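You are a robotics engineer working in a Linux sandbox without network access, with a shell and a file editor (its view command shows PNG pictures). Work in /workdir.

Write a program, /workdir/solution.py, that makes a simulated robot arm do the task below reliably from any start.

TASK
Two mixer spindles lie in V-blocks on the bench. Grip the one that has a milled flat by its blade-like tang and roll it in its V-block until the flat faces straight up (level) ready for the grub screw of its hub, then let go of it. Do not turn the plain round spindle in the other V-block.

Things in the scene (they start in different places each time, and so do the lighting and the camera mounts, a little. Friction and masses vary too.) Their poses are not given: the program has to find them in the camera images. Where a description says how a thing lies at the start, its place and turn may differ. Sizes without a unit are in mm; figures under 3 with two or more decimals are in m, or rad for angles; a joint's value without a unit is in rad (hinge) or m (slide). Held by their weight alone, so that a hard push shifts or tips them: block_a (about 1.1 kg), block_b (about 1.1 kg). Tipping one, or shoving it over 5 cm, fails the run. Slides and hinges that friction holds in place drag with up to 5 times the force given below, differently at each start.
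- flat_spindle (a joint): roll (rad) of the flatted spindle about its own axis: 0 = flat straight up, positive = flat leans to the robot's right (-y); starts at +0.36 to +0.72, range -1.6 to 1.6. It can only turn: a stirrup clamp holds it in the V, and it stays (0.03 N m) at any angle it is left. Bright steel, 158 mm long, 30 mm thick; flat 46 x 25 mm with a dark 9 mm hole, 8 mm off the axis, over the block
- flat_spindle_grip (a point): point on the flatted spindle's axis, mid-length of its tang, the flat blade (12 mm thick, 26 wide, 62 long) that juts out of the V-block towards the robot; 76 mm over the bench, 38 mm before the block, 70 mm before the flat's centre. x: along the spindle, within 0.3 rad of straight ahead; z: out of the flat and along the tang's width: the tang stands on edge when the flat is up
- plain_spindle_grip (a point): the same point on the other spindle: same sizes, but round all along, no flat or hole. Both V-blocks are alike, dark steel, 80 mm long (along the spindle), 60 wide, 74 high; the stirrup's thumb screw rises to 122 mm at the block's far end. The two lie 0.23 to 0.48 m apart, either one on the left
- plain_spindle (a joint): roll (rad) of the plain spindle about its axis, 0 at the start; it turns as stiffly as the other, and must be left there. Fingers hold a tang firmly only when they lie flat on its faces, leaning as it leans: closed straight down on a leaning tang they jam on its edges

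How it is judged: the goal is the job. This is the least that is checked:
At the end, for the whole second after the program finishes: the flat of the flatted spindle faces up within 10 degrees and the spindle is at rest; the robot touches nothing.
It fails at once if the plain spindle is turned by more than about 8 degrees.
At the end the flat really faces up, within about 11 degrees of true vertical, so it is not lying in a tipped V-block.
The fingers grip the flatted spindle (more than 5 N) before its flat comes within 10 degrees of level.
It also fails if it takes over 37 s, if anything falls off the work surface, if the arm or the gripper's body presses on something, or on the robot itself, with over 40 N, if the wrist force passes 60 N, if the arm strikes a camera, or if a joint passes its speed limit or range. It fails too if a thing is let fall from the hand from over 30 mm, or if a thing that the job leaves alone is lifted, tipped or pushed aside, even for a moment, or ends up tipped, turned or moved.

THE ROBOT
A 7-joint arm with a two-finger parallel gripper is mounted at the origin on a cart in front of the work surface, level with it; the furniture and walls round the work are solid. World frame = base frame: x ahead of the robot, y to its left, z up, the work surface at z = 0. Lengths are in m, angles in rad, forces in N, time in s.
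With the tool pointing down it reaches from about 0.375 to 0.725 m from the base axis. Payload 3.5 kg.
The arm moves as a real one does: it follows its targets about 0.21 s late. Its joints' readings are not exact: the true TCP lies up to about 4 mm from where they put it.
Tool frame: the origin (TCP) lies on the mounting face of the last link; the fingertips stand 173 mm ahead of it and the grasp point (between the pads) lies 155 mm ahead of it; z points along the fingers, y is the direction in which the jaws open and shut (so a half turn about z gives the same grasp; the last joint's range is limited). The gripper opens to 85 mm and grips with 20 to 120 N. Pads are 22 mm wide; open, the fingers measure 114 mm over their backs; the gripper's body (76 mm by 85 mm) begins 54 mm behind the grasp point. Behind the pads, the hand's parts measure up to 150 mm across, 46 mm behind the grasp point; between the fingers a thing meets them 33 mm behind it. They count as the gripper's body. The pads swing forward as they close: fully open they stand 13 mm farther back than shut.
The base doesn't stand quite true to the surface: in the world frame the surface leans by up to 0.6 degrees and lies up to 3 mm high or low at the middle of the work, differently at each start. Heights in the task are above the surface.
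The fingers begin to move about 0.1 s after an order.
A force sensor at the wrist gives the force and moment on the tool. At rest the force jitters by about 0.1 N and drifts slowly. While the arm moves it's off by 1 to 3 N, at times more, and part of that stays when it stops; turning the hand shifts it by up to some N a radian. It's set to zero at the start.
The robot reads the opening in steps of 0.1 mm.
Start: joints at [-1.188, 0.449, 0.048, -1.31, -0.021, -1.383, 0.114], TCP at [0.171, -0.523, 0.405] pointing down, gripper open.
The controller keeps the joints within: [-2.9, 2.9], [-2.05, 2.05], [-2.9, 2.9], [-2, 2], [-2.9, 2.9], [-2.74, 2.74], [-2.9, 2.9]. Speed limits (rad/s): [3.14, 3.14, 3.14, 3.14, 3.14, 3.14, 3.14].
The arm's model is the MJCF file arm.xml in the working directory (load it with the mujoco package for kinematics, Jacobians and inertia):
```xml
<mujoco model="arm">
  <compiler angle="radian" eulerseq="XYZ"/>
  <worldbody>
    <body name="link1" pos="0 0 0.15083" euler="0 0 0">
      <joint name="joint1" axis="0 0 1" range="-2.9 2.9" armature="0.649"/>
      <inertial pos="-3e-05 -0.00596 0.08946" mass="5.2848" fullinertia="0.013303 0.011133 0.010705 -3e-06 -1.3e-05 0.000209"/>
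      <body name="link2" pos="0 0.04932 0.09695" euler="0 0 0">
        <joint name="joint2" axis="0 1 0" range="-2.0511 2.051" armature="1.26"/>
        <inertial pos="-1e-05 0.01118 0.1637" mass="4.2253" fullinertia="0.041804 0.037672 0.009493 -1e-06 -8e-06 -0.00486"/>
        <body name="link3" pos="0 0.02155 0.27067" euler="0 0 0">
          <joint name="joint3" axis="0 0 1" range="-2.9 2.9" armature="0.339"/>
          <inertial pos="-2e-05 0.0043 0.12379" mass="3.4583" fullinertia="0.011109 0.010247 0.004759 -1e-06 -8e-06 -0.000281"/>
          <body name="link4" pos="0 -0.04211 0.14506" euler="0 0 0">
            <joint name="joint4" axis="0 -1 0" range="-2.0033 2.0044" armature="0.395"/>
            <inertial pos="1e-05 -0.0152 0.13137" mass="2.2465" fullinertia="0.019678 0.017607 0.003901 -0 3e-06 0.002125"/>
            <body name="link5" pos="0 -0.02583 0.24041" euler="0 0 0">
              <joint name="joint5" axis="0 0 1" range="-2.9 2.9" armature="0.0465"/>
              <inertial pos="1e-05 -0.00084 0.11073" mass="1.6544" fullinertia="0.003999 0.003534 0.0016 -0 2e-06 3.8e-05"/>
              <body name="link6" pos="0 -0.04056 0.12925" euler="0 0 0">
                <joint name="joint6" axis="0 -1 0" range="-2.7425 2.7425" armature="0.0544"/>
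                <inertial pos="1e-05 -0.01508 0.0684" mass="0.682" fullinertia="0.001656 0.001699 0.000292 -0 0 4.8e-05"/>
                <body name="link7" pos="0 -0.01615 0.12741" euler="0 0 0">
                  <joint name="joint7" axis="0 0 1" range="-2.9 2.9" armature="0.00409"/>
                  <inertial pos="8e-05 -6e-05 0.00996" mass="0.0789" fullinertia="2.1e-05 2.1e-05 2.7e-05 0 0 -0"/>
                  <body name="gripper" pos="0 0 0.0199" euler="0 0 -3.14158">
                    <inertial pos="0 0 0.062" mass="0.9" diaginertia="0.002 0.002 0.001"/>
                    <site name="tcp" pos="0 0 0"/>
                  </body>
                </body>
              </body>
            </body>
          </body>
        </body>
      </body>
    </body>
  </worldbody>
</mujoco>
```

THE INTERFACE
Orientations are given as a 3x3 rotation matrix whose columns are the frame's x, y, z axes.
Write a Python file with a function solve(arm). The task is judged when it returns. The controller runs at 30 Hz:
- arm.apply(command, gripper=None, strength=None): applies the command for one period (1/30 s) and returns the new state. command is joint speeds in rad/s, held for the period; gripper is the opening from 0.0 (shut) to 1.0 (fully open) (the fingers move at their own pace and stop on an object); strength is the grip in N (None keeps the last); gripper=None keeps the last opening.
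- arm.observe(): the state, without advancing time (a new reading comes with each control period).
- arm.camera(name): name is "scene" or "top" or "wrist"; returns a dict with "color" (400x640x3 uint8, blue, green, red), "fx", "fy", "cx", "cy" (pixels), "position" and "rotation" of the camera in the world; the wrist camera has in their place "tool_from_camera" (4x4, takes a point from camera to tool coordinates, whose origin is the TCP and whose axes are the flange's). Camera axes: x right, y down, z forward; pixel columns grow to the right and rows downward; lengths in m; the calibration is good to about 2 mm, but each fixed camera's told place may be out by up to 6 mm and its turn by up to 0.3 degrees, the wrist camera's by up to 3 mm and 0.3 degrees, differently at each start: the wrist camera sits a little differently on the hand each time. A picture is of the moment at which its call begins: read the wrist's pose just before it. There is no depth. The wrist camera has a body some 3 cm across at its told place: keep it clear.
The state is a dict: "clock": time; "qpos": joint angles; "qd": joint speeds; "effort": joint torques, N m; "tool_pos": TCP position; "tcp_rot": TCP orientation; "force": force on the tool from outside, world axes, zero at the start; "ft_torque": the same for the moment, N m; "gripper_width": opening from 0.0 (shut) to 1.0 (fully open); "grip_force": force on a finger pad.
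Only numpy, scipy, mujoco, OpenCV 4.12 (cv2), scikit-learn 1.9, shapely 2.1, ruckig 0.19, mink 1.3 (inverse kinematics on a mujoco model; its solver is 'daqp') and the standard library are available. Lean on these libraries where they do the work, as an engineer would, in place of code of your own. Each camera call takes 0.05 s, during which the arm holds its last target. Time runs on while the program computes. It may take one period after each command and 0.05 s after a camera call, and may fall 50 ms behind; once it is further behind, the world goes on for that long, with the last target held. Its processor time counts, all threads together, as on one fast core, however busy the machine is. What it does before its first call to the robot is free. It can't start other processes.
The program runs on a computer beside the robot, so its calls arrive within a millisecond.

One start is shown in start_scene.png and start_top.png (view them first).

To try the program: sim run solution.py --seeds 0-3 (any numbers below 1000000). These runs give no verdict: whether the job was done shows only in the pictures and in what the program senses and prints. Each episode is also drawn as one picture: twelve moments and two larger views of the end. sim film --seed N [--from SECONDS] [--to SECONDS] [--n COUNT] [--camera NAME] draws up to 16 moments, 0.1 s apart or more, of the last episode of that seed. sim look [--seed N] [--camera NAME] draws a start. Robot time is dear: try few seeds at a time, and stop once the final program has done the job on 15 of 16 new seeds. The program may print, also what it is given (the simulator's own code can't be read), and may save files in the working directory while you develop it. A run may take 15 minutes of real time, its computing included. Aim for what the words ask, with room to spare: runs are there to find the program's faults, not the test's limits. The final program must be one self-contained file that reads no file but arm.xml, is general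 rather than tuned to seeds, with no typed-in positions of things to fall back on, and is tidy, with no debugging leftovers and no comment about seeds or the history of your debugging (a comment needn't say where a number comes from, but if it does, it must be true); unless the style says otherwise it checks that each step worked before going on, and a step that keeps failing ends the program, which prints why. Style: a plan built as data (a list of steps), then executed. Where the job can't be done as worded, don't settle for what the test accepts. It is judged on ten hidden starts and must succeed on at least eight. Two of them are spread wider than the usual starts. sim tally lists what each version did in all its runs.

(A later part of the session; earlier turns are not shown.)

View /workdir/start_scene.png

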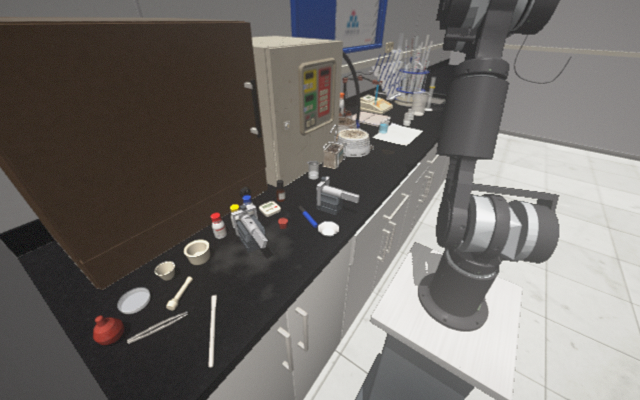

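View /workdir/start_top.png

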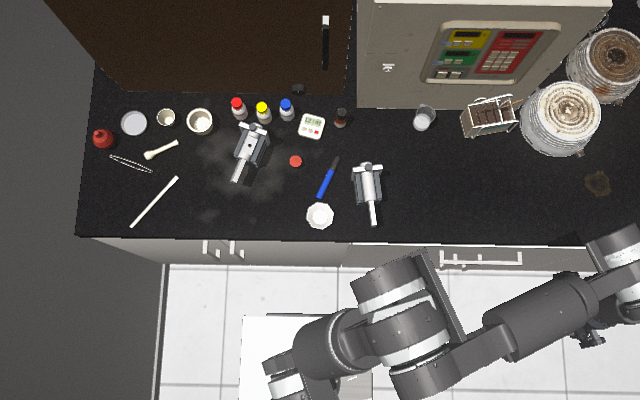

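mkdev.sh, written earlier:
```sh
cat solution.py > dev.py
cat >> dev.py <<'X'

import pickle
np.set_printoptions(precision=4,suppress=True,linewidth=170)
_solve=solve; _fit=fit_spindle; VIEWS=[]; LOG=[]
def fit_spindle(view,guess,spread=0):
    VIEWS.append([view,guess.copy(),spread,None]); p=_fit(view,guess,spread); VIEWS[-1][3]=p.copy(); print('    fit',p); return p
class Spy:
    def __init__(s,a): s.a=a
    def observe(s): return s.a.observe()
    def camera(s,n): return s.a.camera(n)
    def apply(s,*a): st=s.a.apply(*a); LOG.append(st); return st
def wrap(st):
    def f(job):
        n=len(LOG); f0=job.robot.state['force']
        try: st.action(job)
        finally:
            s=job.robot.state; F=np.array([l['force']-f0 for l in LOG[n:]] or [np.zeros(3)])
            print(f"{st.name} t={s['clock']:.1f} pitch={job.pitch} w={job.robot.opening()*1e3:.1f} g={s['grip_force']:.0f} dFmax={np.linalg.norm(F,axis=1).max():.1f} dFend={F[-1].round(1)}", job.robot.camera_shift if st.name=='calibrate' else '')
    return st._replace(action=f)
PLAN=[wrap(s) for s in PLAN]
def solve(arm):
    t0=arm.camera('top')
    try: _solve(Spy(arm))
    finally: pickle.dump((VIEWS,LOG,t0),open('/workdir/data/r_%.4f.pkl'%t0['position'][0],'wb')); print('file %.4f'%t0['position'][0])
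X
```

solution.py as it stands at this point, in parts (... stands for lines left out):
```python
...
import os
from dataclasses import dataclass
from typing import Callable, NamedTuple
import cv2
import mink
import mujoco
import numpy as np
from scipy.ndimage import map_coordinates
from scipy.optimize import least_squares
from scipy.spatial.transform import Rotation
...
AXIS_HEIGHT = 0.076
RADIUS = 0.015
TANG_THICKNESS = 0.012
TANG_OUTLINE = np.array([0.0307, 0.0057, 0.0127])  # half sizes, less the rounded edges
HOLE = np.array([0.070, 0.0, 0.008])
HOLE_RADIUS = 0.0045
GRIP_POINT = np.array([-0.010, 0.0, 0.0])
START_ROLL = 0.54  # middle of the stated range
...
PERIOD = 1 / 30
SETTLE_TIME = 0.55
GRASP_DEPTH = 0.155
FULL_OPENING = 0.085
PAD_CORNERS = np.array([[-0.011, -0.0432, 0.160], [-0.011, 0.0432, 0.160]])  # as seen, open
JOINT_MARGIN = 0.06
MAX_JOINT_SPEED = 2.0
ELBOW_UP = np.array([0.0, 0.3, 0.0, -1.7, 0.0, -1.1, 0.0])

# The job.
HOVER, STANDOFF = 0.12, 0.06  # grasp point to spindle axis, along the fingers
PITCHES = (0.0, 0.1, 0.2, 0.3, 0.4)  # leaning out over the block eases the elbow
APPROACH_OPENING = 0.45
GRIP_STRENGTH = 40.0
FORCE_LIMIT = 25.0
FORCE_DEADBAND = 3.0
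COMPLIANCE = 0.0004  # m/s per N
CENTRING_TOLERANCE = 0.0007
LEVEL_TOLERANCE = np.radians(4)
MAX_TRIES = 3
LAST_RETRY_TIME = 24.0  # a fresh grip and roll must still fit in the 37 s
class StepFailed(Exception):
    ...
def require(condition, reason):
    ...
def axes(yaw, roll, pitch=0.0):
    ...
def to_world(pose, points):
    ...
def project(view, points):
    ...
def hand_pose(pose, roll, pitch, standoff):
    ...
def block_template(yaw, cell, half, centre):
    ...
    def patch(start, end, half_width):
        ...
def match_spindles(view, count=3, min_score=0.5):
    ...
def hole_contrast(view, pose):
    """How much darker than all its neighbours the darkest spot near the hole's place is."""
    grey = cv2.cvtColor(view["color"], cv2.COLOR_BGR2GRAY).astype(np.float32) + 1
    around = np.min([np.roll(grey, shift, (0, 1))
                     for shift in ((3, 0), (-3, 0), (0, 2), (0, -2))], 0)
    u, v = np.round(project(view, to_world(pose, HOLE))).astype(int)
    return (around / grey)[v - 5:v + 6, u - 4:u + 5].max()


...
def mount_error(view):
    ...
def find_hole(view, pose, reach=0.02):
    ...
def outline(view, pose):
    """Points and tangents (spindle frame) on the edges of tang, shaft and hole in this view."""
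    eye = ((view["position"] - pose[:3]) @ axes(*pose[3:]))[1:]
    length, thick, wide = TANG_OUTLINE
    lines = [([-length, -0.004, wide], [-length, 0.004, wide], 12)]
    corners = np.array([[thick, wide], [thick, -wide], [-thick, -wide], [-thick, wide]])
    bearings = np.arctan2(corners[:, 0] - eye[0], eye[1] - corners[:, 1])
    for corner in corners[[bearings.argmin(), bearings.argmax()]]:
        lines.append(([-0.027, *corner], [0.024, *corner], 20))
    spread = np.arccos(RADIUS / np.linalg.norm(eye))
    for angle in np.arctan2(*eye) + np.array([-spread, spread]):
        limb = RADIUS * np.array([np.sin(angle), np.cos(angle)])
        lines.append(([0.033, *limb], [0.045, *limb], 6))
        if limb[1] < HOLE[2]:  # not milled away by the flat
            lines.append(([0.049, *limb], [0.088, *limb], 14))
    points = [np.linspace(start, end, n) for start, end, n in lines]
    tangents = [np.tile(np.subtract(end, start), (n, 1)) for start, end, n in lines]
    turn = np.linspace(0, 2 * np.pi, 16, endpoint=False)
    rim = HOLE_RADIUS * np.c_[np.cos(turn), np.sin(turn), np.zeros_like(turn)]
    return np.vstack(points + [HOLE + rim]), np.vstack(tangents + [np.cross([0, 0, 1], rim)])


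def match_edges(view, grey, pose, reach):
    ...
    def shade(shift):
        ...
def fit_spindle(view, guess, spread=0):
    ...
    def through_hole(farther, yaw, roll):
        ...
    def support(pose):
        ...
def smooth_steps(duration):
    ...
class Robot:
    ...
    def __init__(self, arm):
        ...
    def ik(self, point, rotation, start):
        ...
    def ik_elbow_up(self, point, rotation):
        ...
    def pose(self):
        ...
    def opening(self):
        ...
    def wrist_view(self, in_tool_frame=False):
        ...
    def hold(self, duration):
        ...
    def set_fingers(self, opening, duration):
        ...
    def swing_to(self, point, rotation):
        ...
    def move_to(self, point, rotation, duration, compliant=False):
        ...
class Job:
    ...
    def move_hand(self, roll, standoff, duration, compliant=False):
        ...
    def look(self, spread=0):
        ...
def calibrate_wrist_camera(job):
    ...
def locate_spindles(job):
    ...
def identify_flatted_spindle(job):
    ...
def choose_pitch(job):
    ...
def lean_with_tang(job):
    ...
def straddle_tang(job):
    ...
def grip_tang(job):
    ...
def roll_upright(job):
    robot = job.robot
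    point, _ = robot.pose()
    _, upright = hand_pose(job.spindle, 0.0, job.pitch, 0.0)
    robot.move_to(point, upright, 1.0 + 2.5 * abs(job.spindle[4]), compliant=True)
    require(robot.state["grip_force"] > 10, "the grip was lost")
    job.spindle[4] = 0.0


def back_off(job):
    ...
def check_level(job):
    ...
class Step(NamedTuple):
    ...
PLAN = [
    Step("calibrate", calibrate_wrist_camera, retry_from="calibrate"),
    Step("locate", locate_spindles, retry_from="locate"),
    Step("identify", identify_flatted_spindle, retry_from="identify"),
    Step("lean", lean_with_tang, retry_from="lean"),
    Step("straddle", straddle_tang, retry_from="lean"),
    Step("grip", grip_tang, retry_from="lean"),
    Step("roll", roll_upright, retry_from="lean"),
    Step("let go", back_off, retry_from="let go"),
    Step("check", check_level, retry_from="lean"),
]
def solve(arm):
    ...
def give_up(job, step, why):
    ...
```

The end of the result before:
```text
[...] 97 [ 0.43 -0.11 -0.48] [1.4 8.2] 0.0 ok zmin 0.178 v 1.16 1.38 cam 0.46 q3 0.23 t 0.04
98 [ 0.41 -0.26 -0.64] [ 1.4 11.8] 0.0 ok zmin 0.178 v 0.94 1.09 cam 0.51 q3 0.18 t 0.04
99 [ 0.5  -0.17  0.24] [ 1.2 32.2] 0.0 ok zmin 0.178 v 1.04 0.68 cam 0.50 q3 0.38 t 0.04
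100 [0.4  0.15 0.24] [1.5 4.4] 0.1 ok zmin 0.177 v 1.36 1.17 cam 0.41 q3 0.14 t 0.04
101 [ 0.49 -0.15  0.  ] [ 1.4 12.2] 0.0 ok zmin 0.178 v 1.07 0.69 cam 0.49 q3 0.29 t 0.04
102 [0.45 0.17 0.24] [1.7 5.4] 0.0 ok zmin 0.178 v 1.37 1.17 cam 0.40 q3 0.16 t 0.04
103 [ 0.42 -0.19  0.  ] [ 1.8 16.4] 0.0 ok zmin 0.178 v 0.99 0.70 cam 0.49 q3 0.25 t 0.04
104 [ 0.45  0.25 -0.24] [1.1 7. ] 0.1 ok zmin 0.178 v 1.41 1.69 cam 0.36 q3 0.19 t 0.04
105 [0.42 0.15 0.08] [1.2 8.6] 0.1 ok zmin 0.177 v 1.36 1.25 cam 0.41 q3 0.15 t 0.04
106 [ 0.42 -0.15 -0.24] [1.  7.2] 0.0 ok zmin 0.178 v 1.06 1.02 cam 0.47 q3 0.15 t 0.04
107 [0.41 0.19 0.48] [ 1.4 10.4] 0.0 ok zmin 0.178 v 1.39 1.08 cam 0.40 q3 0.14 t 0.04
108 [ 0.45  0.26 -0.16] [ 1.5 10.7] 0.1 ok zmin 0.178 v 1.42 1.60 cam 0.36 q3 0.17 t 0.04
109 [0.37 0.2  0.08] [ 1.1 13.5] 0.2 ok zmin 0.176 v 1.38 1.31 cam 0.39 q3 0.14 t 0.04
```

```bash
cd /workdir; sim run dev.py --seeds 0; sim run dev.py --seeds 4;  sim run dev.py --seeds 47
```

```text
seed 0: ran (15.82 s, 0.37 s of it while the program computed)
  peaks (forces smoothed over 0.04 s; joint_speed as a share of its limit): {'wrist_N': 8.72, 'joint_speed': 0.43}
  printed:
    calibrate t=0.4 pitch=0.0 w=85.0 g=0 dFmax=0.2 dFend=[-0.2 -0.  -0.1] [-0.0002 -0.0022  0.0006]
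    locate t=0.4 pitch=0.0 w=85.0 g=0 dFmax=0.0 dFend=[0. 0. 0.] 
        fit [ 0.452   0.0825  0.0752 -0.0609  0.7549]
    identify t=3.5 pitch=0.0 w=38.2 g=0 dFmax=5.6 dFend=[-4.7 -2.1 -0.1] 
        fit [ 0.4534  0.0843  0.0784 -0.0677  0.7308]
    lean t=5.6 pitch=0.0 w=38.2 g=0 dFmax=3.6 dFend=[-0.5 -0.3  1.7] 
        fit [ 0.4532  0.0837  0.0778 -0.0588  0.7596]
    straddle t=7.4 pitch=0.0 w=38.2 g=0 dFmax=1.4 dFend=[ 0.   0.2 -0.2] 
    grip t=8.8 pitch=0.0 w=11.4 g=39 dFmax=2.5 dFend=[-0.5 -0.3  2.3] 
    roll t=12.2 pitch=0.0 w=11.4 g=39 dFmax=9.7 dFend=[ 0.2  0.2 -9.5] 
    let go t=14.5 pitch=0.0 w=38.2 g=0 dFmax=6.5 dFend=[0.5 0.2 5.7] 
        fit [ 0.4524  0.0841  0.076  -0.0504  0.0384]
    The flat faces up: its measured lean is 2.2 degrees.
    check t=14.5 pitch=0.0 w=38.2 g=0 dFmax=0.0 dFend=[0. 0. 0.] 
    file 0.1645
seed 0 drawn, picture: /workdir/pics/film_4_0.png
1 run
seed 4: ran (24.18 s, 0.35 s of it while the program computed)
  peaks (forces smoothed over 0.04 s; joint_speed as a share of its limit): {'wrist_N': 13.33, 'joint_speed': 0.28}
  printed:
    calibrate t=0.4 pitch=0.0 w=85.0 g=0 dFmax=0.4 dFend=[-0.  -0.   0.2] [ 0.0008 -0.0014 -0.0024]
    locate t=0.4 pitch=0.0 w=85.0 g=0 dFmax=0.0 dFend=[0. 0. 0.] 
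        fit [ 0.3434 -0.2571  0.0772  0.2739  0.6649]
    identify t=2.7 pitch=0.3 w=38.2 g=0 dFmax=5.6 dFend=[ 3.7 -0.3 -0. ] 
        fit [ 0.3433 -0.2561  0.0776  0.2869  0.699 ]
    lean t=4.9 pitch=0.2 w=38.2 g=0 dFmax=2.9 dFend=[-0.2 -0.4 -1.7] 
        fit [ 0.3436 -0.2563  0.0778  0.2865  0.7174]
    straddle t=6.7 pitch=0.2 w=38.2 g=0 dFmax=0.9 dFend=[ 0.3 -0.4  0.2] 
    grip t=8.1 pitch=0.2 w=11.5 g=39 dFmax=4.1 dFend=[ 0.7 -1.1  3.4] 
    roll t=11.3 pitch=0.2 w=11.5 g=39 dFmax=10.7 dFend=[-0.6  2.2 -8.9] 
    let go t=13.6 pitch=0.2 w=38.2 g=0 dFmax=7.7 dFend=[-0.3 -0.4  7.1] 
        fit [ 0.3425 -0.2564  0.0688  0.2736  0.0861]
    check t=13.6 pitch=0.2 w=38.2 g=0 dFmax=0.0 dFend=[0. 0. 0.] 
    Step 'check' failed: the flat still leans by 4.9 degrees.
        fit [ 0.3432 -0.2555  0.0757  0.2719  0.0617]
    lean t=15.7 pitch=0.3 w=38.2 g=0 dFmax=1.0 dFend=[ 0.  -0.3 -0.5] 
        fit [ 0.3436 -0.2558  0.0767  0.2701  0.0703]
    straddle t=17.5 pitch=0.3 w=38.2 g=0 dFmax=1.2 dFend=[-0.1  0.1  0.5] 
    grip t=18.9 pitch=0.3 w=11.5 g=39 dFmax=2.9 dFend=[ 1.2 -0.8  2.3] 
    roll t=20.6 pitch=0.3 w=11.5 g=39 dFmax=11.3 dFend=[-0.1  0.9 -8.8] 
    let go t=22.8 pitch=0.3 w=38.2 g=0 dFmax=7.3 dFend=[-1.1 -0.   6.1] 
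        fit [ 0.3422 -0.2547  0.0746  0.2702  0.0346]
    The flat faces up: its measured lean is 2.0 degrees.
    check t=22.8 pitch=0.3 w=38.2 g=0 dFmax=0.0 dFend=[0. 0. 0.] 
    file 0.1744
seed 4 drawn, picture: /workdir/pics/film_5_4.png
1 run
seed 47: ran (14.96 s, 0.41 s of it while the program computed)
  peaks (forces smoothed over 0.04 s; joint_speed as a share of its limit): {'wrist_N': 7.55, 'joint_speed': 0.4}
  printed:
    calibrate t=0.4 pitch=0.0 w=85.0 g=0 dFmax=0.4 dFend=[ 0.1  0.  -0.1] [ 0.0006 -0.0009 -0.002 ]
    locate t=0.4 pitch=0.0 w=85.0 g=0 dFmax=0.0 dFend=[0. 0. 0.] 
        fit [ 0.4026  0.1383  0.0697 -0.771   0.4326]
    identify t=3.4 pitch=0.4 w=38.2 g=0 dFmax=3.8 dFend=[ 0.6 -0.3 -0.7] 
        fit [ 0.4045  0.139   0.0713 -0.774   0.4105]
    lean t=5.6 pitch=0.4 w=38.2 g=0 dFmax=1.6 dFend=[ 0.9  1.3 -0.2] 
        fit [ 0.4047  0.1387  0.0716 -0.7726  0.4259]
    straddle t=7.4 pitch=0.4 w=38.2 g=0 dFmax=1.5 dFend=[-0.7 -0.7  0.8] 
    grip t=8.8 pitch=0.4 w=11.5 g=39 dFmax=2.5 dFend=[0.2 0.3 2.4] 
    roll t=11.3 pitch=0.4 w=11.5 g=40 dFmax=5.1 dFend=[ 0.1 -3.   2.2] 
    let go t=13.6 pitch=0.4 w=38.2 g=0 dFmax=6.6 dFend=[-0.7  2.2 -5.5] 
        fit [ 0.4034  0.1384  0.0705 -0.7749  0.0125]
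    The flat faces up: its measured lean is 0.7 degrees.
    check t=13.6 pitch=0.4 w=38.2 g=0 dFmax=0.0 dFend=[0. 0. 0.] 
    file 0.1523
seed 47 drawn, picture: /workdir/pics/film_6_47.png
1 run
```

```bash
cd /workdir; cat > show.py <<'E'
from solution import *
import pickle,sys
np.set_printoptions(precision=1,suppress=True,linewidth=170)
rows=[]
for f in sys.argv[1:]:
    V,L,_=pickle.load(open(f'data/r_{f}.pkl','rb')); ims=[]
    for v,g,sp,p in V[:6]:
        im=cv2.resize(v['color'],None,fx=2,fy=2,interpolation=cv2.INTER_CUBIC); p_=g if p is None else p
        for u in project(v,to_world(p_,outline(v,p_)[0])): cv2.circle(im,tuple(np.round((u+.5)*2-.5).astype(int)),1,(0,0,255) if p is not None else (255,0,0),-1)
        ims.append(im[40:700,500:820])
    rows.append(np.hstack(ims+[0*ims[0]]*(6-len(ims))))
cv2.imwrite('m.png',np.vstack(rows))
E
python3 show.py 0.1645 0.1744 0.1523
python3 -c "
import pickle,numpy as np
np.set_printoptions(precision=1,suppress=True,linewidth=170)
V,L,_=pickle.load(open('data/r_0.1744.pkl','rb'))
f0=[l for l in L if l['clock']>6.7][0]['force']
for l in L[::4]:
  if 6.5<l['clock']<13: print(round(l['clock'],1),l['force']-f0,(l['tool_pos']+.155*l['tcp_rot'][:,2])*1e3,round(l['gripper_width']*85,1),round(l['grip_force']),round(l['tcp_rot'][2,1],3))
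"
```

View /workdir/m.png

```text
6.6 [-0.2 -0.2  0.2] [ 333.7 -259.    77.6] 38.2 0 -0.644
6.8 [-0.  -0.1 -0.1] [ 333.7 -259.    77.5] 38.2 0 -0.644
7.0 [ 0.1 -0.1  0.2] [ 333.7 -259.    77.5] 34.4 0 -0.644
7.1 [ 0.1 -0.1  0. ] [ 333.7 -259.    77.5] 29.1 0 -0.644
7.2 [-0.  -0.2  0.2] [ 333.7 -259.    77.5] 23.9 0 -0.644
7.3 [ 0.1 -0.1  0.2] [ 333.7 -259.    77.5] 18.7 0 -0.644
7.5 [-0.1 -0.2  0.4] [ 333.7 -259.    77.5] 13.3 0 -0.644
7.6 [ 0.4 -1.4  4. ] [ 333.6 -259.1   77.6] 11.5 39 -0.643
7.8 [ 0.5 -1.2  3.6] [ 333.6 -259.1   77.6] 11.5 39 -0.643
7.9 [ 0.8 -1.3  3.7] [ 333.6 -259.    77.6] 11.5 39 -0.643
8.0 [ 0.5 -1.3  3.6] [ 333.6 -259.1   77.6] 11.5 39 -0.643
8.2 [ 0.4 -1.1  3.7] [ 333.6 -259.1   77.6] 11.5 39 -0.643
8.3 [ 0.7 -1.1  3.4] [ 333.6 -259.1   77.5] 11.5 39 -0.643
8.4 [ 0.5 -2.9 10.7] [ 333.3 -259.1   77.3] 11.5 40 -0.643
8.6 [ 1.1 -3.7 11.3] [ 333.  -259.    77.1] 11.5 40 -0.639
8.7 [ 1.1 -3.5 11. ] [ 333.1 -259.1   77.1] 11.5 40 -0.628
8.8 [ 0.6 -3.3 10. ] [ 333.1 -259.1   77. ] 11.5 40 -0.609
8.9 [ 1.1 -2.8  8.9] [ 333.2 -259.1   77.1] 11.5 40 -0.583
9.1 [ 1.1 -2.6  7.6] [ 333.3 -259.1   77. ] 11.5 40 -0.55
9.2 [ 1.4 -2.3  6.3] [ 333.4 -259.1   77. ] 11.5 40 -0.508
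9.3 [ 0.9 -2.5  5.1] [ 333.4 -259.2   76.9] 11.5 39 -0.46
9.5 [ 1.5 -2.4  4.2] [ 333.4 -259.2   76.8] 11.5 39 -0.406
9.6 [ 1.1 -2.7  3.3] [ 333.4 -259.1   76.8] 11.5 39 -0.349
9.8 [ 0.8 -2.3  3.1] [ 333.3 -259.    76.7] 11.5 39 -0.291
9.9 [-0.1 -2.6  3.3] [ 333.2 -258.9   76.7] 11.5 39 -0.234
10.0 [ 0.1 -2.2  1.5] [ 333.1 -258.7   76.7] 11.5 39 -0.18
10.2 [-1.  -1.8  0.9] [ 333.5 -257.9   76.5] 11.5 39 -0.132
10.3 [ 0.3 -0.4 -2.3] [ 334.1 -257.    76.4] 11.5 39 -0.091
10.4 [-1.2  0.7 -5.4] [ 334.2 -256.5   76.8] 11.5 39 -0.058
10.6 [-0.5  1.3 -6. ] [ 334.3 -256.8   77.3] 11.5 39 -0.032
10.7 [-0.5  1.2 -5.9] [ 333.9 -257.9   77.5] 11.5 39 -0.015
10.8 [-0.3  1.1 -6.1] [ 333.8 -258.5   77.5] 11.5 39 -0.006
10.9 [-0.   1.4 -5.5] [ 333.8 -258.9   77.3] 11.5 39 -0.002
11.1 [ 0.   1.4 -5.3] [ 333.8 -259.    77.3] 11.5 39 -0.001
11.2 [ 0.3  1.1 -5.1] [ 333.8 -259.    77.2] 11.5 39 -0.001
11.3 [ 0.2  1.1 -5.4] [ 333.7 -259.    77.2] 11.5 39 -0.001
11.5 [ 0.4  1.4 -5.2] [ 333.7 -259.    77.2] 11.5 39 -0.001
11.6 [-0.5  0.8  1.3] [ 333.7 -259.7   77.7] 18.9 0 0.001
11.8 [-0.   0.7  1.4] [ 333.2 -260.3   77.7] 26.6 0 0.001
11.9 [-0.2  0.8  1.5] [ 333.1 -260.4   77.7] 34.1 0 0.002
12.0 [0.1 0.7 1.7] [ 333.5 -260.    77.7] 38.2 0 0.002
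12.2 [0.  0.6 1.4] [ 333.7 -259.7   77.7] 38.2 0 0.002
12.3 [-0.   0.9  1.5] [ 333.8 -259.6   77.7] 38.2 0 0.002
12.4 [-0.   0.7  1.3] [ 333.4 -259.4   77.8] 38.2 0 0.001
12.6 [-0.   0.5  0.8] [ 332.6 -259.2   81.3] 38.2 0 -0.002
12.7 [0.6 0.6 1.1] [ 335.4 -258.6   91.6] 38.2 0 -0.001
12.8 [0.3 1.  1.4] [ 338.9 -257.7  105.9] 38.2 0 -0.0
12.9 [-0.4  0.3  1.8] [ 342.  -256.8  119.9] 38.2 0 -0.0
```

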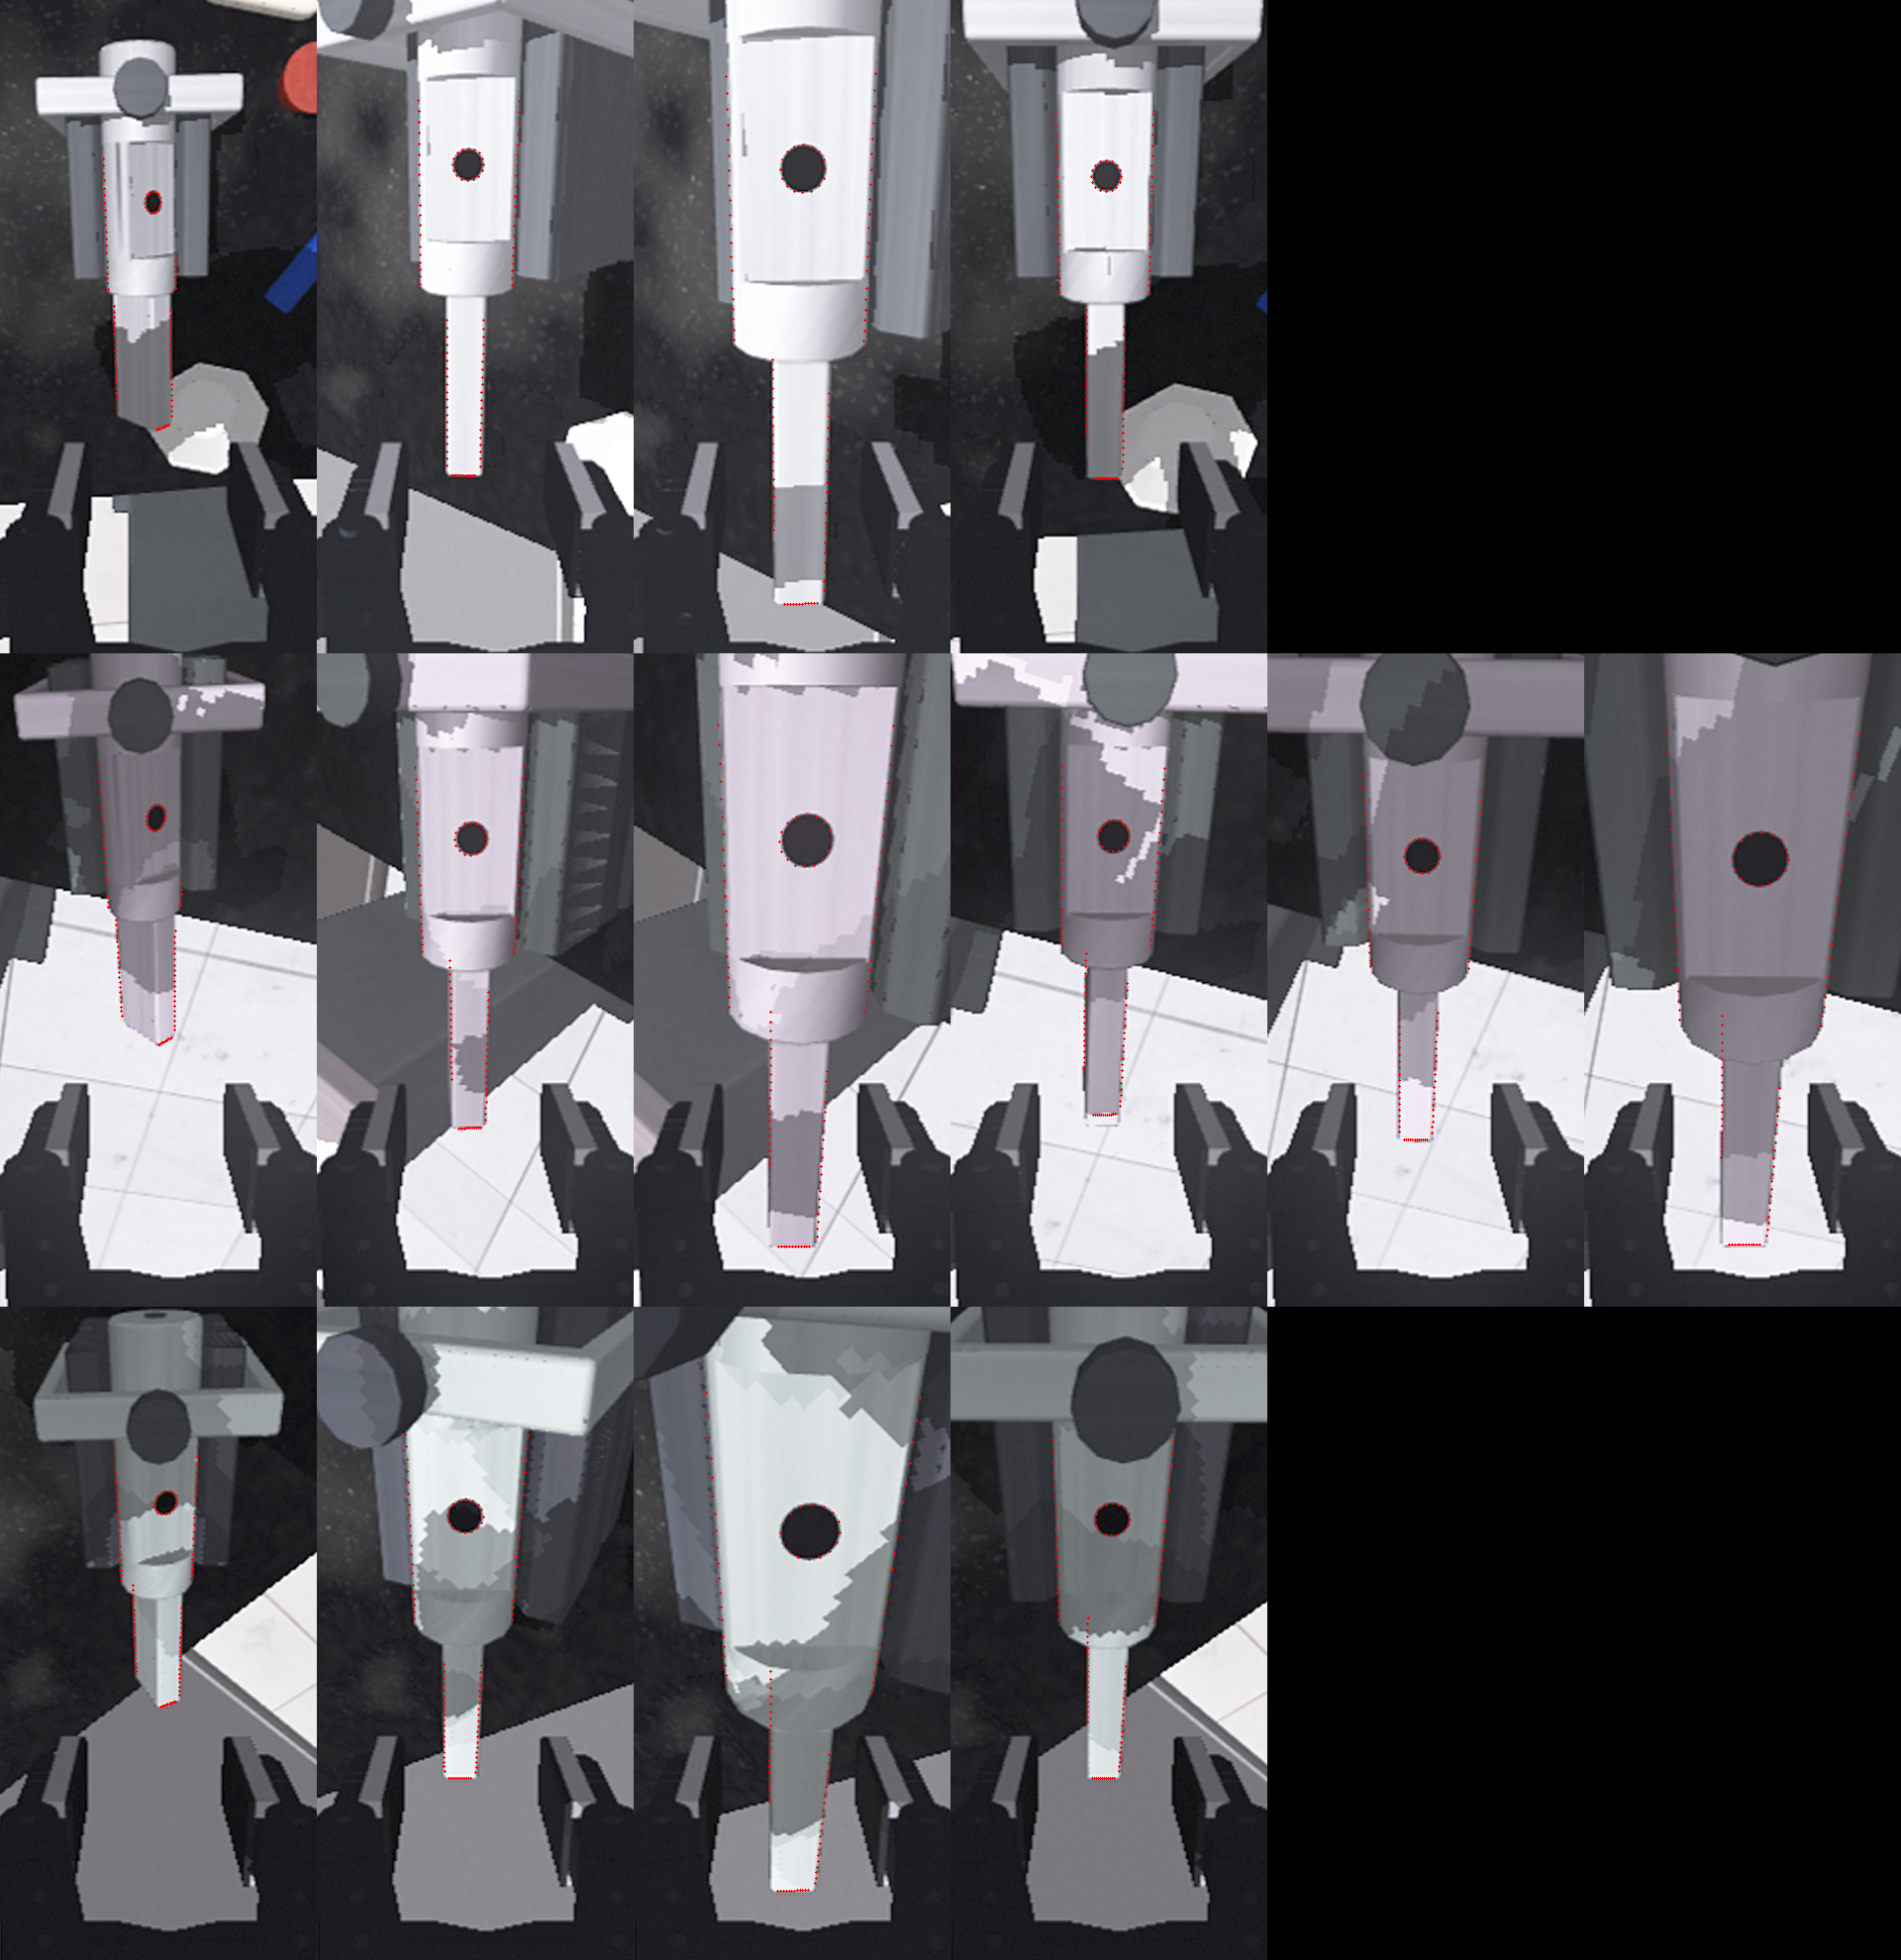

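```bash
cd /workdir; python3 -c "
import pickle,numpy as np,mujoco
np.set_printoptions(precision=2,suppress=True,linewidth=170)
m=mujoco.MjModel.from_xml_path('arm.xml');d=mujoco.MjData(m)
for f,t in (('0.1744',8.1),('0.1645',8.8)):
  V,L,_=pickle.load(open(f'data/r_{f}.pkl','rb'))
  l0=[l for l in L if l['clock']>t-.1][0]
  for l in L:
    if t-.1<l['clock']<t+.6:
      d.qpos[:]=l['qpos'];mujoco.mj_kinematics(m,d)
      print(round(l['clock'],2),l['force']-l0['force'],(l['tool_pos']-d.site_xpos[0])*1e3,(l['qpos']-l0['qpos'])*1e3)
  print(l['qpos'])
V,L,_=pickle.load(open(f'data/r_0.1645.pkl','rb'))
f0=[l for l in L if l['clock']>7.4][0]['force']
for l in L[::5]:
  if 7.4<l['clock']<13.4: print(round(l['clock'],1),l['force']-f0,(l['tool_pos']+.155*l['tcp_rot'][:,2])*1e3,round(l['gripper_width']*85,1),round(l['tcp_rot'][2,1],3))
"
```

```text
8.02 [0. 0. 0.] [0. 0. 0.] [0. 0. 0. 0. 0. 0. 0.]
8.05 [ 0.25  0.15 -0.11] [-0.  0.  0.] [-0.01 -0.    0.01 -0.01  0.   -0.   -0.  ]
8.08 [0.06 0.13 0.07] [-0.  0.  0.] [ 0.   -0.    0.01 -0.    0.   -0.   -0.  ]
8.12 [0.03 0.15 0.01] [ 0.  0. -0.] [-0.01  0.    0.   -0.01 -0.   -0.01  0.  ]
8.15 [-0.11  0.21  0.01] [ 0. -0.  0.] [ 0.   -0.    0.01 -0.01  0.   -0.   -0.  ]
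8.18 [ 0.06  0.22 -0.08] [ 0. -0. -0.] [-0.   -0.    0.01 -0.01  0.   -0.    0.  ]
8.22 [-0.11  0.39 -0.03] [ 0. -0. -0.] [-0.   -0.    0.   -0.    0.   -0.01 -0.  ]
8.25 [ 0.08  0.07 -0.03] [-0.  0.  0.] [ 0.   -0.   -0.   -0.   -0.    0.01 -0.13]
8.28 [ 0.18  0.18 -0.23] [0. 0. 0.] [ 0.01  0.01 -0.14 -0.    0.12  0.02 -0.45]
8.32 [0.16 0.4  0.03] [0. 0. 0.] [ 0.08 -0.02 -0.29 -0.08  0.16  0.15 -0.76]
8.35 [-0.08 -0.35  2.13] [-0. -0.  0.] [ 0.19 -0.04 -0.45 -0.34 -0.03  0.39 -1.14]
8.38 [ 0.29 -1.07  4.5 ] [-0. -0.  0.] [ 0.33 -0.09 -0.69 -0.69 -0.23  0.73 -1.34]
8.42 [-0.03 -1.59  7.08] [ 0. -0. -0.] [ 0.52 -0.14 -0.99 -1.11 -0.53  1.15 -2.33]
8.45 [ 0.31 -2.15  8.13] [ 0.  0. -0.] [ 0.74 -0.41 -1.39 -1.76 -0.77  1.85 -4.07]
8.48 [ 0.25 -2.32  8.18] [ 0.  0. -0.] [ 1.08 -1.18 -1.86 -2.74 -0.75  3.06 -4.54]
8.52 [ 0.21 -2.22  7.79] [-0. -0.  0.] [ 1.61 -2.3  -2.38 -4.1  -0.94  4.74 -4.47]
8.55 [ 0.58 -2.43  7.71] [-0. -0.  0.] [ 2.27 -3.75 -3.02 -5.81 -1.23  6.91 -4.08]
8.58 [ 0.54 -2.59  7.66] [0. 0. 0.] [ 3.08 -5.56 -3.76 -7.82 -1.74  9.67 -3.57]
8.62 [ 0.79 -2.56  7.64] [ 0.  0. -0.] [  4.07  -7.7   -4.61 -10.19  -2.33  12.92  -2.95]
8.65 [ 0.72 -2.52  7.38] [ 0. -0. -0.] [  5.21 -10.16  -5.61 -12.93  -3.05  16.67  -2.26]
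8.68 [ 0.61 -2.29  7.38] [ 0.  0. -0.] [  6.53 -12.97  -6.74 -16.06  -3.88  20.95  -1.44]
[-0.47  0.42  0.12 -1.75 -0.24 -1.23 -0.52]
8.73 [0. 0. 0.] [-0. -0.  0.] [0. 0. 0. 0. 0. 0. 0.]
8.77 [-0.18  0.   -0.14] [-0.  0. -0.] [ 0.    0.    0.    0.   -0.    0.    0.01]
8.8 [-0.13 -0.08  0.01] [ 0. -0. -0.] [ 0.01  0.   -0.    0.   -0.01  0.01  0.  ]
8.83 [-0.24 -0.07 -0.01] [-0.  0. -0.] [-0.    0.   -0.   -0.01  0.    0.01  0.01]
8.87 [-0.23  0.01 -0.15] [ 0. -0. -0.] [-0.   -0.    0.01 -0.    0.    0.    0.  ]
8.9 [-0.34  0.   -0.16] [-0.  0. -0.] [ 0.    0.01  0.   -0.   -0.    0.    0.  ]
8.93 [-0.38 -0.01 -0.18] [ 0. -0.  0.] [-0.   -0.    0.01 -0.    0.    0.01  0.01]
8.97 [-0.29 -0.05 -0.  ] [-0.  0. -0.] [-0.    0.    0.01 -0.   -0.    0.01  0.  ]
9.0 [-0.24 -0.54  0.09] [-0. -0. -0.] [ 0.04 -0.01 -0.01  0.01 -0.01  0.02  0.02]
9.03 [-0.06 -0.71  0.28] [0. 0. 0.] [ 0.07 -0.01 -0.02 -0.   -0.02  0.02  0.03]
9.07 [-0.19 -0.56 -0.04] [ 0. -0. -0.] [ 0.06 -0.   -0.01  0.01 -0.01  0.03  0.22]
9.1 [-0.02 -0.24  0.01] [0. 0. 0.] [ 0.13 -0.   -0.01  0.02 -0.01  0.02  0.73]
9.13 [-0.78 -0.5   1.16] [ 0. -0. -0.] [ 0.28 -0.02 -0.01  0.   -0.01  0.14  1.44]
9.17 [-1.25 -0.68  3.33] [ 0. -0.  0.] [ 0.5  -0.04 -0.    0.02 -0.13  0.32  2.35]
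9.2 [-0.46 -0.93  5.56] [-0. -0.  0.] [ 0.76 -0.1   0.    0.08 -0.6   0.45  3.42]
9.23 [-0.23  0.22  4.96] [ 0. -0. -0.] [ 0.95 -0.29  0.02  0.07 -0.99  0.64  4.68]
9.27 [ 0.04 -1.1   6.99] [ 0.  0. -0.] [ 2.02 -0.75 -0.19  0.1  -2.11  1.29  6.5 ]
9.3 [-0.5  -1.66  7.01] [ 0. -0. -0.] [ 3.91 -1.69 -0.61  0.09 -4.01  2.52  9.01]
9.33 [-0.47 -1.19  6.61] [-0.  0.  0.] [ 6.06 -2.8  -1.37  0.01 -5.93  3.93 11.66]
9.37 [-0.21 -1.23  6.38] [ 0.  0. -0.] [ 8.58 -4.12 -2.28 -0.19 -8.08  5.67 14.76]
[ 0.46  0.39 -0.2  -1.76  0.09 -1.01  0.29]
7.5 [ 0.23 -0.01  0.14] [443.84  84.04  78.47] 38.2 -0.668
7.7 [ 0.21 -0.09  0.24] [443.82  84.06  78.46] 34.4 -0.668
7.9 [ 0.27 -0.05  0.14] [443.82  84.08  78.45] 27.9 -0.668
8.0 [ 0.18 -0.16  0.11] [443.82  84.08  78.46] 21.2 -0.668
8.2 [ 0.47 -0.06  0.1 ] [443.83  84.07  78.46] 14.7 -0.668
8.4 [-0.56 -0.3   2.1 ] [443.84  84.08  78.45] 11.4 -0.668
8.5 [-0.63 -0.06  2.31] [443.84  84.08  78.45] 11.4 -0.668
8.7 [-0.47 -0.15  2.16] [443.84  84.08  78.45] 11.4 -0.668
8.9 [-0.65 -0.19  2.13] [443.84  84.09  78.45] 11.4 -0.668
9.0 [-0.48 -0.92  2.55] [443.83  84.1   78.44] 11.4 -0.668
9.2 [-0.88 -1.14  7.84] [443.85  84.22  78.38] 11.4 -0.667
9.4 [-0.63 -1.44  8.66] [443.83  84.31  78.35] 11.4 -0.66
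9.5 [-0.61 -1.34  7.48] [443.81  84.28  78.3 ] 11.4 -0.642
9.7 [-1.14 -1.22  7.16] [443.76  84.24  78.22] 11.4 -0.613
9.9 [-1.4  -0.72  6.48] [443.69  84.18  78.1 ] 11.4 -0.571
10.0 [-1.42  0.02  5.42] [443.61  84.09  77.96] 11.4 -0.519
10.2 [-1.17 -0.57  4.73] [443.52  83.96  77.8 ] 11.4 -0.456
10.4 [ 0.05 -1.53  5.36] [443.4   83.83  77.63] 11.4 -0.386
10.5 [ 3.51 -1.57  5.75] [443.25  83.68  77.44] 11.4 -0.313
10.7 [ 3.32 -1.   -0.39] [442.86  83.64  77.43] 11.4 -0.24
10.9 [ 1.36 -0.83 -3.73] [441.83  84.78  77.75] 11.4 -0.176
11.0 [-0.36 -1.37 -2.64] [441.71  84.69  77.56] 11.4 -0.117
11.2 [-0.74 -1.17 -2.75] [441.62  84.59  77.43] 11.4 -0.07
11.4 [-0.34 -1.29 -4.59] [441.86  84.06  77.78] 11.4 -0.035
11.5 [-0.79 -0.96 -5.3 ] [442.37  84.1   77.95] 11.4 -0.013
11.7 [-0.71 -0.55 -6.47] [442.99  84.35  77.94] 11.4 -0.004
11.9 [-0.87 -0.34 -6.53] [443.26  84.3   77.93] 11.4 -0.001
12.0 [-0.37 -0.31 -7.15] [443.38  84.27  77.98] 11.4 0.0
12.2 [-0.35 -0.09 -7.22] [443.43  84.24  78.01] 11.4 0.0
12.4 [ 0.49  0.26 -1.41] [444.21  84.25  78.3 ] 13.0 0.0
12.5 [ 0.39  0.45 -1.57] [445.66  85.02  78.63] 22.7 -0.001
12.7 [ 0.54  0.3  -1.65] [445.47  86.01  78.64] 32.2 -0.001
12.9 [ 0.41  0.1  -1.46] [445.54  85.23  78.64] 38.2 -0.001
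13.0 [ 0.55  0.08 -1.39] [445.66  84.6   78.64] 38.2 -0.001
13.2 [ 0.61  0.2  -1.29] [445.71  84.32  78.64] 38.2 -0.001
13.4 [ 0.1   0.3  -1.92] [444.71  83.68  80.75] 38.2 0.001
```

```bash
cd /workdir; sed -i 's/\[-length, 0.004, wide\], 12)/[-length, 0.004, wide], 6)/; s/1.0 + 2.5 \* abs/1.2 + 3.5 * abs/; s/^GRIP_STRENGTH = 40.0/GRIP_STRENGTH = 60.0/; s/\[v - 5:v + 6, u - 4:u + 5\]/[v - 5:v + 6, u - 6:u + 7]/' solution.py
python3 off.py | awk -F'[][]' '{print $1,$4}' | awk '$3<3 || $2>2.3'
python3 - <<'E'
s=open('mkdev.sh').read()
s=s.replace("PLAN=[wrap(s) for s in PLAN]","""def audit(job):
    r=[]; first=[v for v in VIEWS if v[3] is not None][0][3]
    for a in (-0.4,0.4,0.0):
        job.move_hand(a,HOVER if a==0 else 0.08,1.2); job.look(); r.append(job.spindle[4])
    print('AUDIT start %.1f deg, end %.1f deg, block moved'%(np.degrees(first[4]),np.degrees(r[0]+r[1])/2),((job.spindle-first)[:3]*1e3).round(1),'mm yaw %.1f deg'%np.degrees(job.spindle[3]-first[3]))
PLAN=[wrap(s) for s in PLAN]+[Step('audit',audit,'audit')]""")
open('mkdev.sh','w').write(s)
E
sh mkdev.sh; for s in 94 60 28 4; do sim run dev.py --seeds $s; done
```

```text
13  1.4 1.4
60  1.7 1.8
seed 94: ran (8.72 s, 0.28 s of it while the program computed)
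  peaks (forces smoothed over 0.04 s; joint_speed as a share of its limit): {'wrist_N': 1.43, 'joint_speed': 0.34}
  printed:
    calibrate t=0.4 pitch=0.0 w=85.0 g=0 dFmax=0.4 dFend=[-0.   0.1 -0.2] [ 0.0006 -0.0009 -0.0019]
    locate t=0.4 pitch=0.0 w=85.0 g=0 dFmax=0.0 dFend=[0. 0. 0.] 
    identify t=2.8 pitch=0.2 w=38.2 g=0 dFmax=2.9 dFend=[-0.4 -0.3  0.2] 
    Step 'identify' failed: no hole is seen in this spindle.
    identify t=5.1 pitch=0.1 w=38.2 g=0 dFmax=2.5 dFend=[-0.1 -0.1  0.1] 
    Step 'identify' failed: no hole is seen in this spindle.
    identify t=7.4 pitch=0.0 w=38.2 g=0 dFmax=2.9 dFend=[ 0.5 -0.3 -0.7] 
    Step 'identify' failed: no hole is seen in this spindle.
    Giving up at step 'identify': it keeps failing.
    file 0.1401
seed 94 drawn, picture: /workdir/pics/film_7_94.png
1 run
seed 60: stopped at 37.00 s: out of time (37.0 s, 0.38 s of it while the program computed)
  peaks (forces smoothed over 0.04 s; joint_speed as a share of its limit): {'wrist_N': 6.08, 'joint_speed': 0.28}
  printed:
    calibrate t=0.4 pitch=0.0 w=85.0 g=0 dFmax=0.3 dFend=[ 0.1  0.1 -0. ] [ 0.0001 -0.003  -0.0002]
    locate t=0.4 pitch=0.0 w=85.0 g=0 dFmax=0.0 dFend=[0. 0. 0.] 
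        fit [ 0.4738 -0.2675  0.0712 -0.2038  0.4921]
    identify t=2.8 pitch=0.0 w=38.2 g=0 dFmax=4.1 dFend=[ 0.4  2.6 -0.1] 
        fit [ 0.4755 -0.2631  0.0676 -0.1994  0.5384]
    lean t=4.9 pitch=0.0 w=38.2 g=0 dFmax=1.6 dFend=[0.  0.4 0.6] 
        fit [ 0.4753 -0.264   0.0704 -0.2026  0.5792]
        fit [ 0.4747 -0.2666  0.074  -0.1988  0.437 ]
        fit [ 0.4745 -0.2665  0.0733 -0.1988  0.5002]
        fit [ 0.4746 -0.2663  0.0736 -0.1989  0.5033]
    straddle t=9.7 pitch=0.0 w=38.2 g=0 dFmax=7.1 dFend=[ 0.  -0.3  0.4] 
    Step 'straddle' failed: the fingers do not come to lie square round the tang.
        fit [ 0.4748 -0.2655  0.0728 -0.2012  0.525 ]
    lean t=14.0 pitch=0.0 w=38.2 g=0 dFmax=1.3 dFend=[-0.1  0.6 -0.1] 
        fit [ 0.4752 -0.2644  0.0702 -0.1998  0.5484]
        fit [ 0.4751 -0.2649  0.0699 -0.1859  0.4006]
        fit [ 0.4752 -0.2658  0.0654 -0.1895  0.4068]
        fit [ 0.4746 -0.2662  0.0722 -0.2002  0.5109]
    straddle t=18.7 pitch=0.0 w=38.2 g=0 dFmax=2.1 dFend=[ 0.1  0.  -0.3] 
    Step 'straddle' failed: the fingers do not come to lie square round the tang.
        fit [ 0.4747 -0.2655  0.0728 -0.2     0.5263]
    lean t=23.1 pitch=0.0 w=38.2 g=0 dFmax=1.1 dFend=[ 0.  -0.3  0.5] 
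        fit [ 0.476  -0.264   0.0673 -0.1866  0.3759]
        fit [ 0.4745 -0.2665  0.0728 -0.2012  0.5072]
        fit [ 0.4746 -0.2662  0.0736 -0.1994  0.5276]
        fit [ 0.4747 -0.266   0.0738 -0.2008  0.5345]
    straddle t=27.8 pitch=0.0 w=38.2 g=0 dFmax=2.3 dFend=[ 0.2  0.  -0.3] 
    grip t=29.2 pitch=0.0 w=11.2 g=60 dFmax=2.1 dFend=[-0.2 -0.1  1.6] 
    roll t=32.8 pitch=0.0 w=11.2 g=60 dFmax=8.2 dFend=[-1.3  2.6  2.7] 
    let go t=35.1 pitch=0.0 w=38.2 g=0 dFmax=6.9 dFend=[ 1.1 -2.9 -5.1] 
        fit [ 0.4747 -0.266   0.0714 -0.1967  0.0141]
    The flat faces up: its measured lean is 0.8 degrees.
    check t=35.1 pitch=0.0 w=38.2 g=0 dFmax=0.0 dFend=[0. 0. 0.] 
        fit [ 0.4739 -0.2679  0.0714 -0.2007  0.0037]
    file 0.1602
seed 60 drawn, picture: /workdir/pics/film_8_60.png
1 run
seed 28: ran (24.99 s, 0.39 s of it while the program computed)
  peaks (forces smoothed over 0.04 s; joint_speed as a share of its limit): {'wrist_N': 7.65, 'joint_speed': 0.42}
  printed:
    calibrate t=0.4 pitch=0.0 w=85.0 g=0 dFmax=0.5 dFend=[-0.1 -0.2  0.1] [ 0.0003 -0.0001 -0.001 ]
    locate t=0.4 pitch=0.0 w=85.0 g=0 dFmax=0.0 dFend=[0. 0. 0.] 
        fit [ 0.3773  0.2216  0.0746 -0.5011  0.6657]
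    identify t=3.6 pitch=0.4 w=38.2 g=0 dFmax=2.9 dFend=[ 1.   0.5 -0.2] 
    lean t=5.8 pitch=0.4 w=38.2 g=0 dFmax=2.1 dFend=[-0.3 -1.2  0.1] 
    Step 'lean' failed: the outline does not fit the spindle.
        fit [ 0.3785  0.2258  0.0749 -0.4952  0.6758]
    lean t=7.8 pitch=0.4 w=38.2 g=0 dFmax=0.4 dFend=[0. 0. 0.] 
        fit [ 0.3785  0.2239  0.0765 -0.4973  0.6669]
        fit [ 0.3785  0.224   0.0763 -0.4977  0.6618]
    straddle t=10.6 pitch=0.4 w=38.2 g=0 dFmax=1.2 dFend=[-0.5  0.  -0.3] 
    grip t=12.0 pitch=0.4 w=11.2 g=60 dFmax=0.9 dFend=[-0.1  0.2  0.7] 
    roll t=16.0 pitch=0.4 w=11.2 g=60 dFmax=8.7 dFend=[ 2.6  0.  -2.1] 
    let go t=18.3 pitch=0.4 w=38.2 g=0 dFmax=3.0 dFend=[-1.8  0.7  1.6] 
        fit [ 0.3784  0.2245  0.0742 -0.4942  0.0082]
    The flat faces up: its measured lean is 0.5 degrees.
    check t=18.3 pitch=0.4 w=38.2 g=0 dFmax=0.0 dFend=[0. 0. 0.] 
        fit [ 0.3783  0.2226  0.0755 -0.4951 -0.0115]
        fit [ 0.3795  0.2259  0.0752 -0.4917 -0.0047]
        fit [ 0.3779  0.2246  0.0731 -0.4906  0.0267]
    AUDIT start 38.1 deg, end -0.5 deg, block moved [ 0.6  3.  -1.5] mm yaw 0.6 deg
    file 0.1281
seed 28 drawn, picture: /workdir/pics/film_9_28.png
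1 run
seed 4: ran (23.37 s, 0.37 s of it while the program computed)
  peaks (forces smoothed over 0.04 s; joint_speed as a share of its limit): {'wrist_N': 8.49, 'joint_speed': 0.61}
  printed:
    calibrate t=0.4 pitch=0.0 w=85.0 g=0 dFmax=0.4 dFend=[-0.  -0.   0.2] [ 0.0008 -0.0014 -0.0024]
    locate t=0.4 pitch=0.0 w=85.0 g=0 dFmax=0.0 dFend=[0. 0. 0.] 
        fit [ 0.3434 -0.2571  0.0769  0.2743  0.6677]
    identify t=2.7 pitch=0.3 w=38.2 g=0 dFmax=5.6 dFend=[ 3.3 -0.2 -0.2] 
        fit [ 0.3414 -0.2528  0.073   0.2815  0.7241]
    lean t=4.9 pitch=0.2 w=38.2 g=0 dFmax=2.9 dFend=[ 0.6 -0.5 -1.8] 
        fit [ 0.3427 -0.2545  0.0759  0.2789  0.7626]
        fit [ 0.3422 -0.2534  0.0756  0.2738  0.8057]
        fit [ 0.3421 -0.253   0.0756  0.2743  0.7543]
    straddle t=8.7 pitch=0.2 w=38.2 g=0 dFmax=1.0 dFend=[ 0.   0.2 -0.4] 
    grip t=10.0 pitch=0.2 w=11.3 g=60 dFmax=3.2 dFend=[ 0.1 -0.7  2.7] 
    roll t=14.4 pitch=0.2 w=11.3 g=58 dFmax=7.3 dFend=[ 0.9  0.6 -5.4] 
    let go t=16.7 pitch=0.2 w=38.2 g=0 dFmax=5.7 dFend=[-1.4  0.1  4.9] 
        fit [ 0.3411 -0.2542  0.0682  0.2702  0.0633]
    The flat faces up: its measured lean is 3.6 degrees.
    check t=16.7 pitch=0.2 w=38.2 g=0 dFmax=0.0 dFend=[0. 0. 0.] 
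        fit [ 0.3424 -0.2558  0.0746  0.2704  0.0091]
        fit [ 0.3429 -0.2522  0.0767  0.2722  0.0182]
        fit [ 0.3421 -0.2537  0.0727  0.2779  0.0455]
    AUDIT start 38.3 deg, end 0.8 deg, block moved [-1.2  3.4 -4.3] mm yaw 0.2 deg
    file 0.1744
seed 4 drawn, picture: /workdir/pics/film_10_4.png
1 run
```

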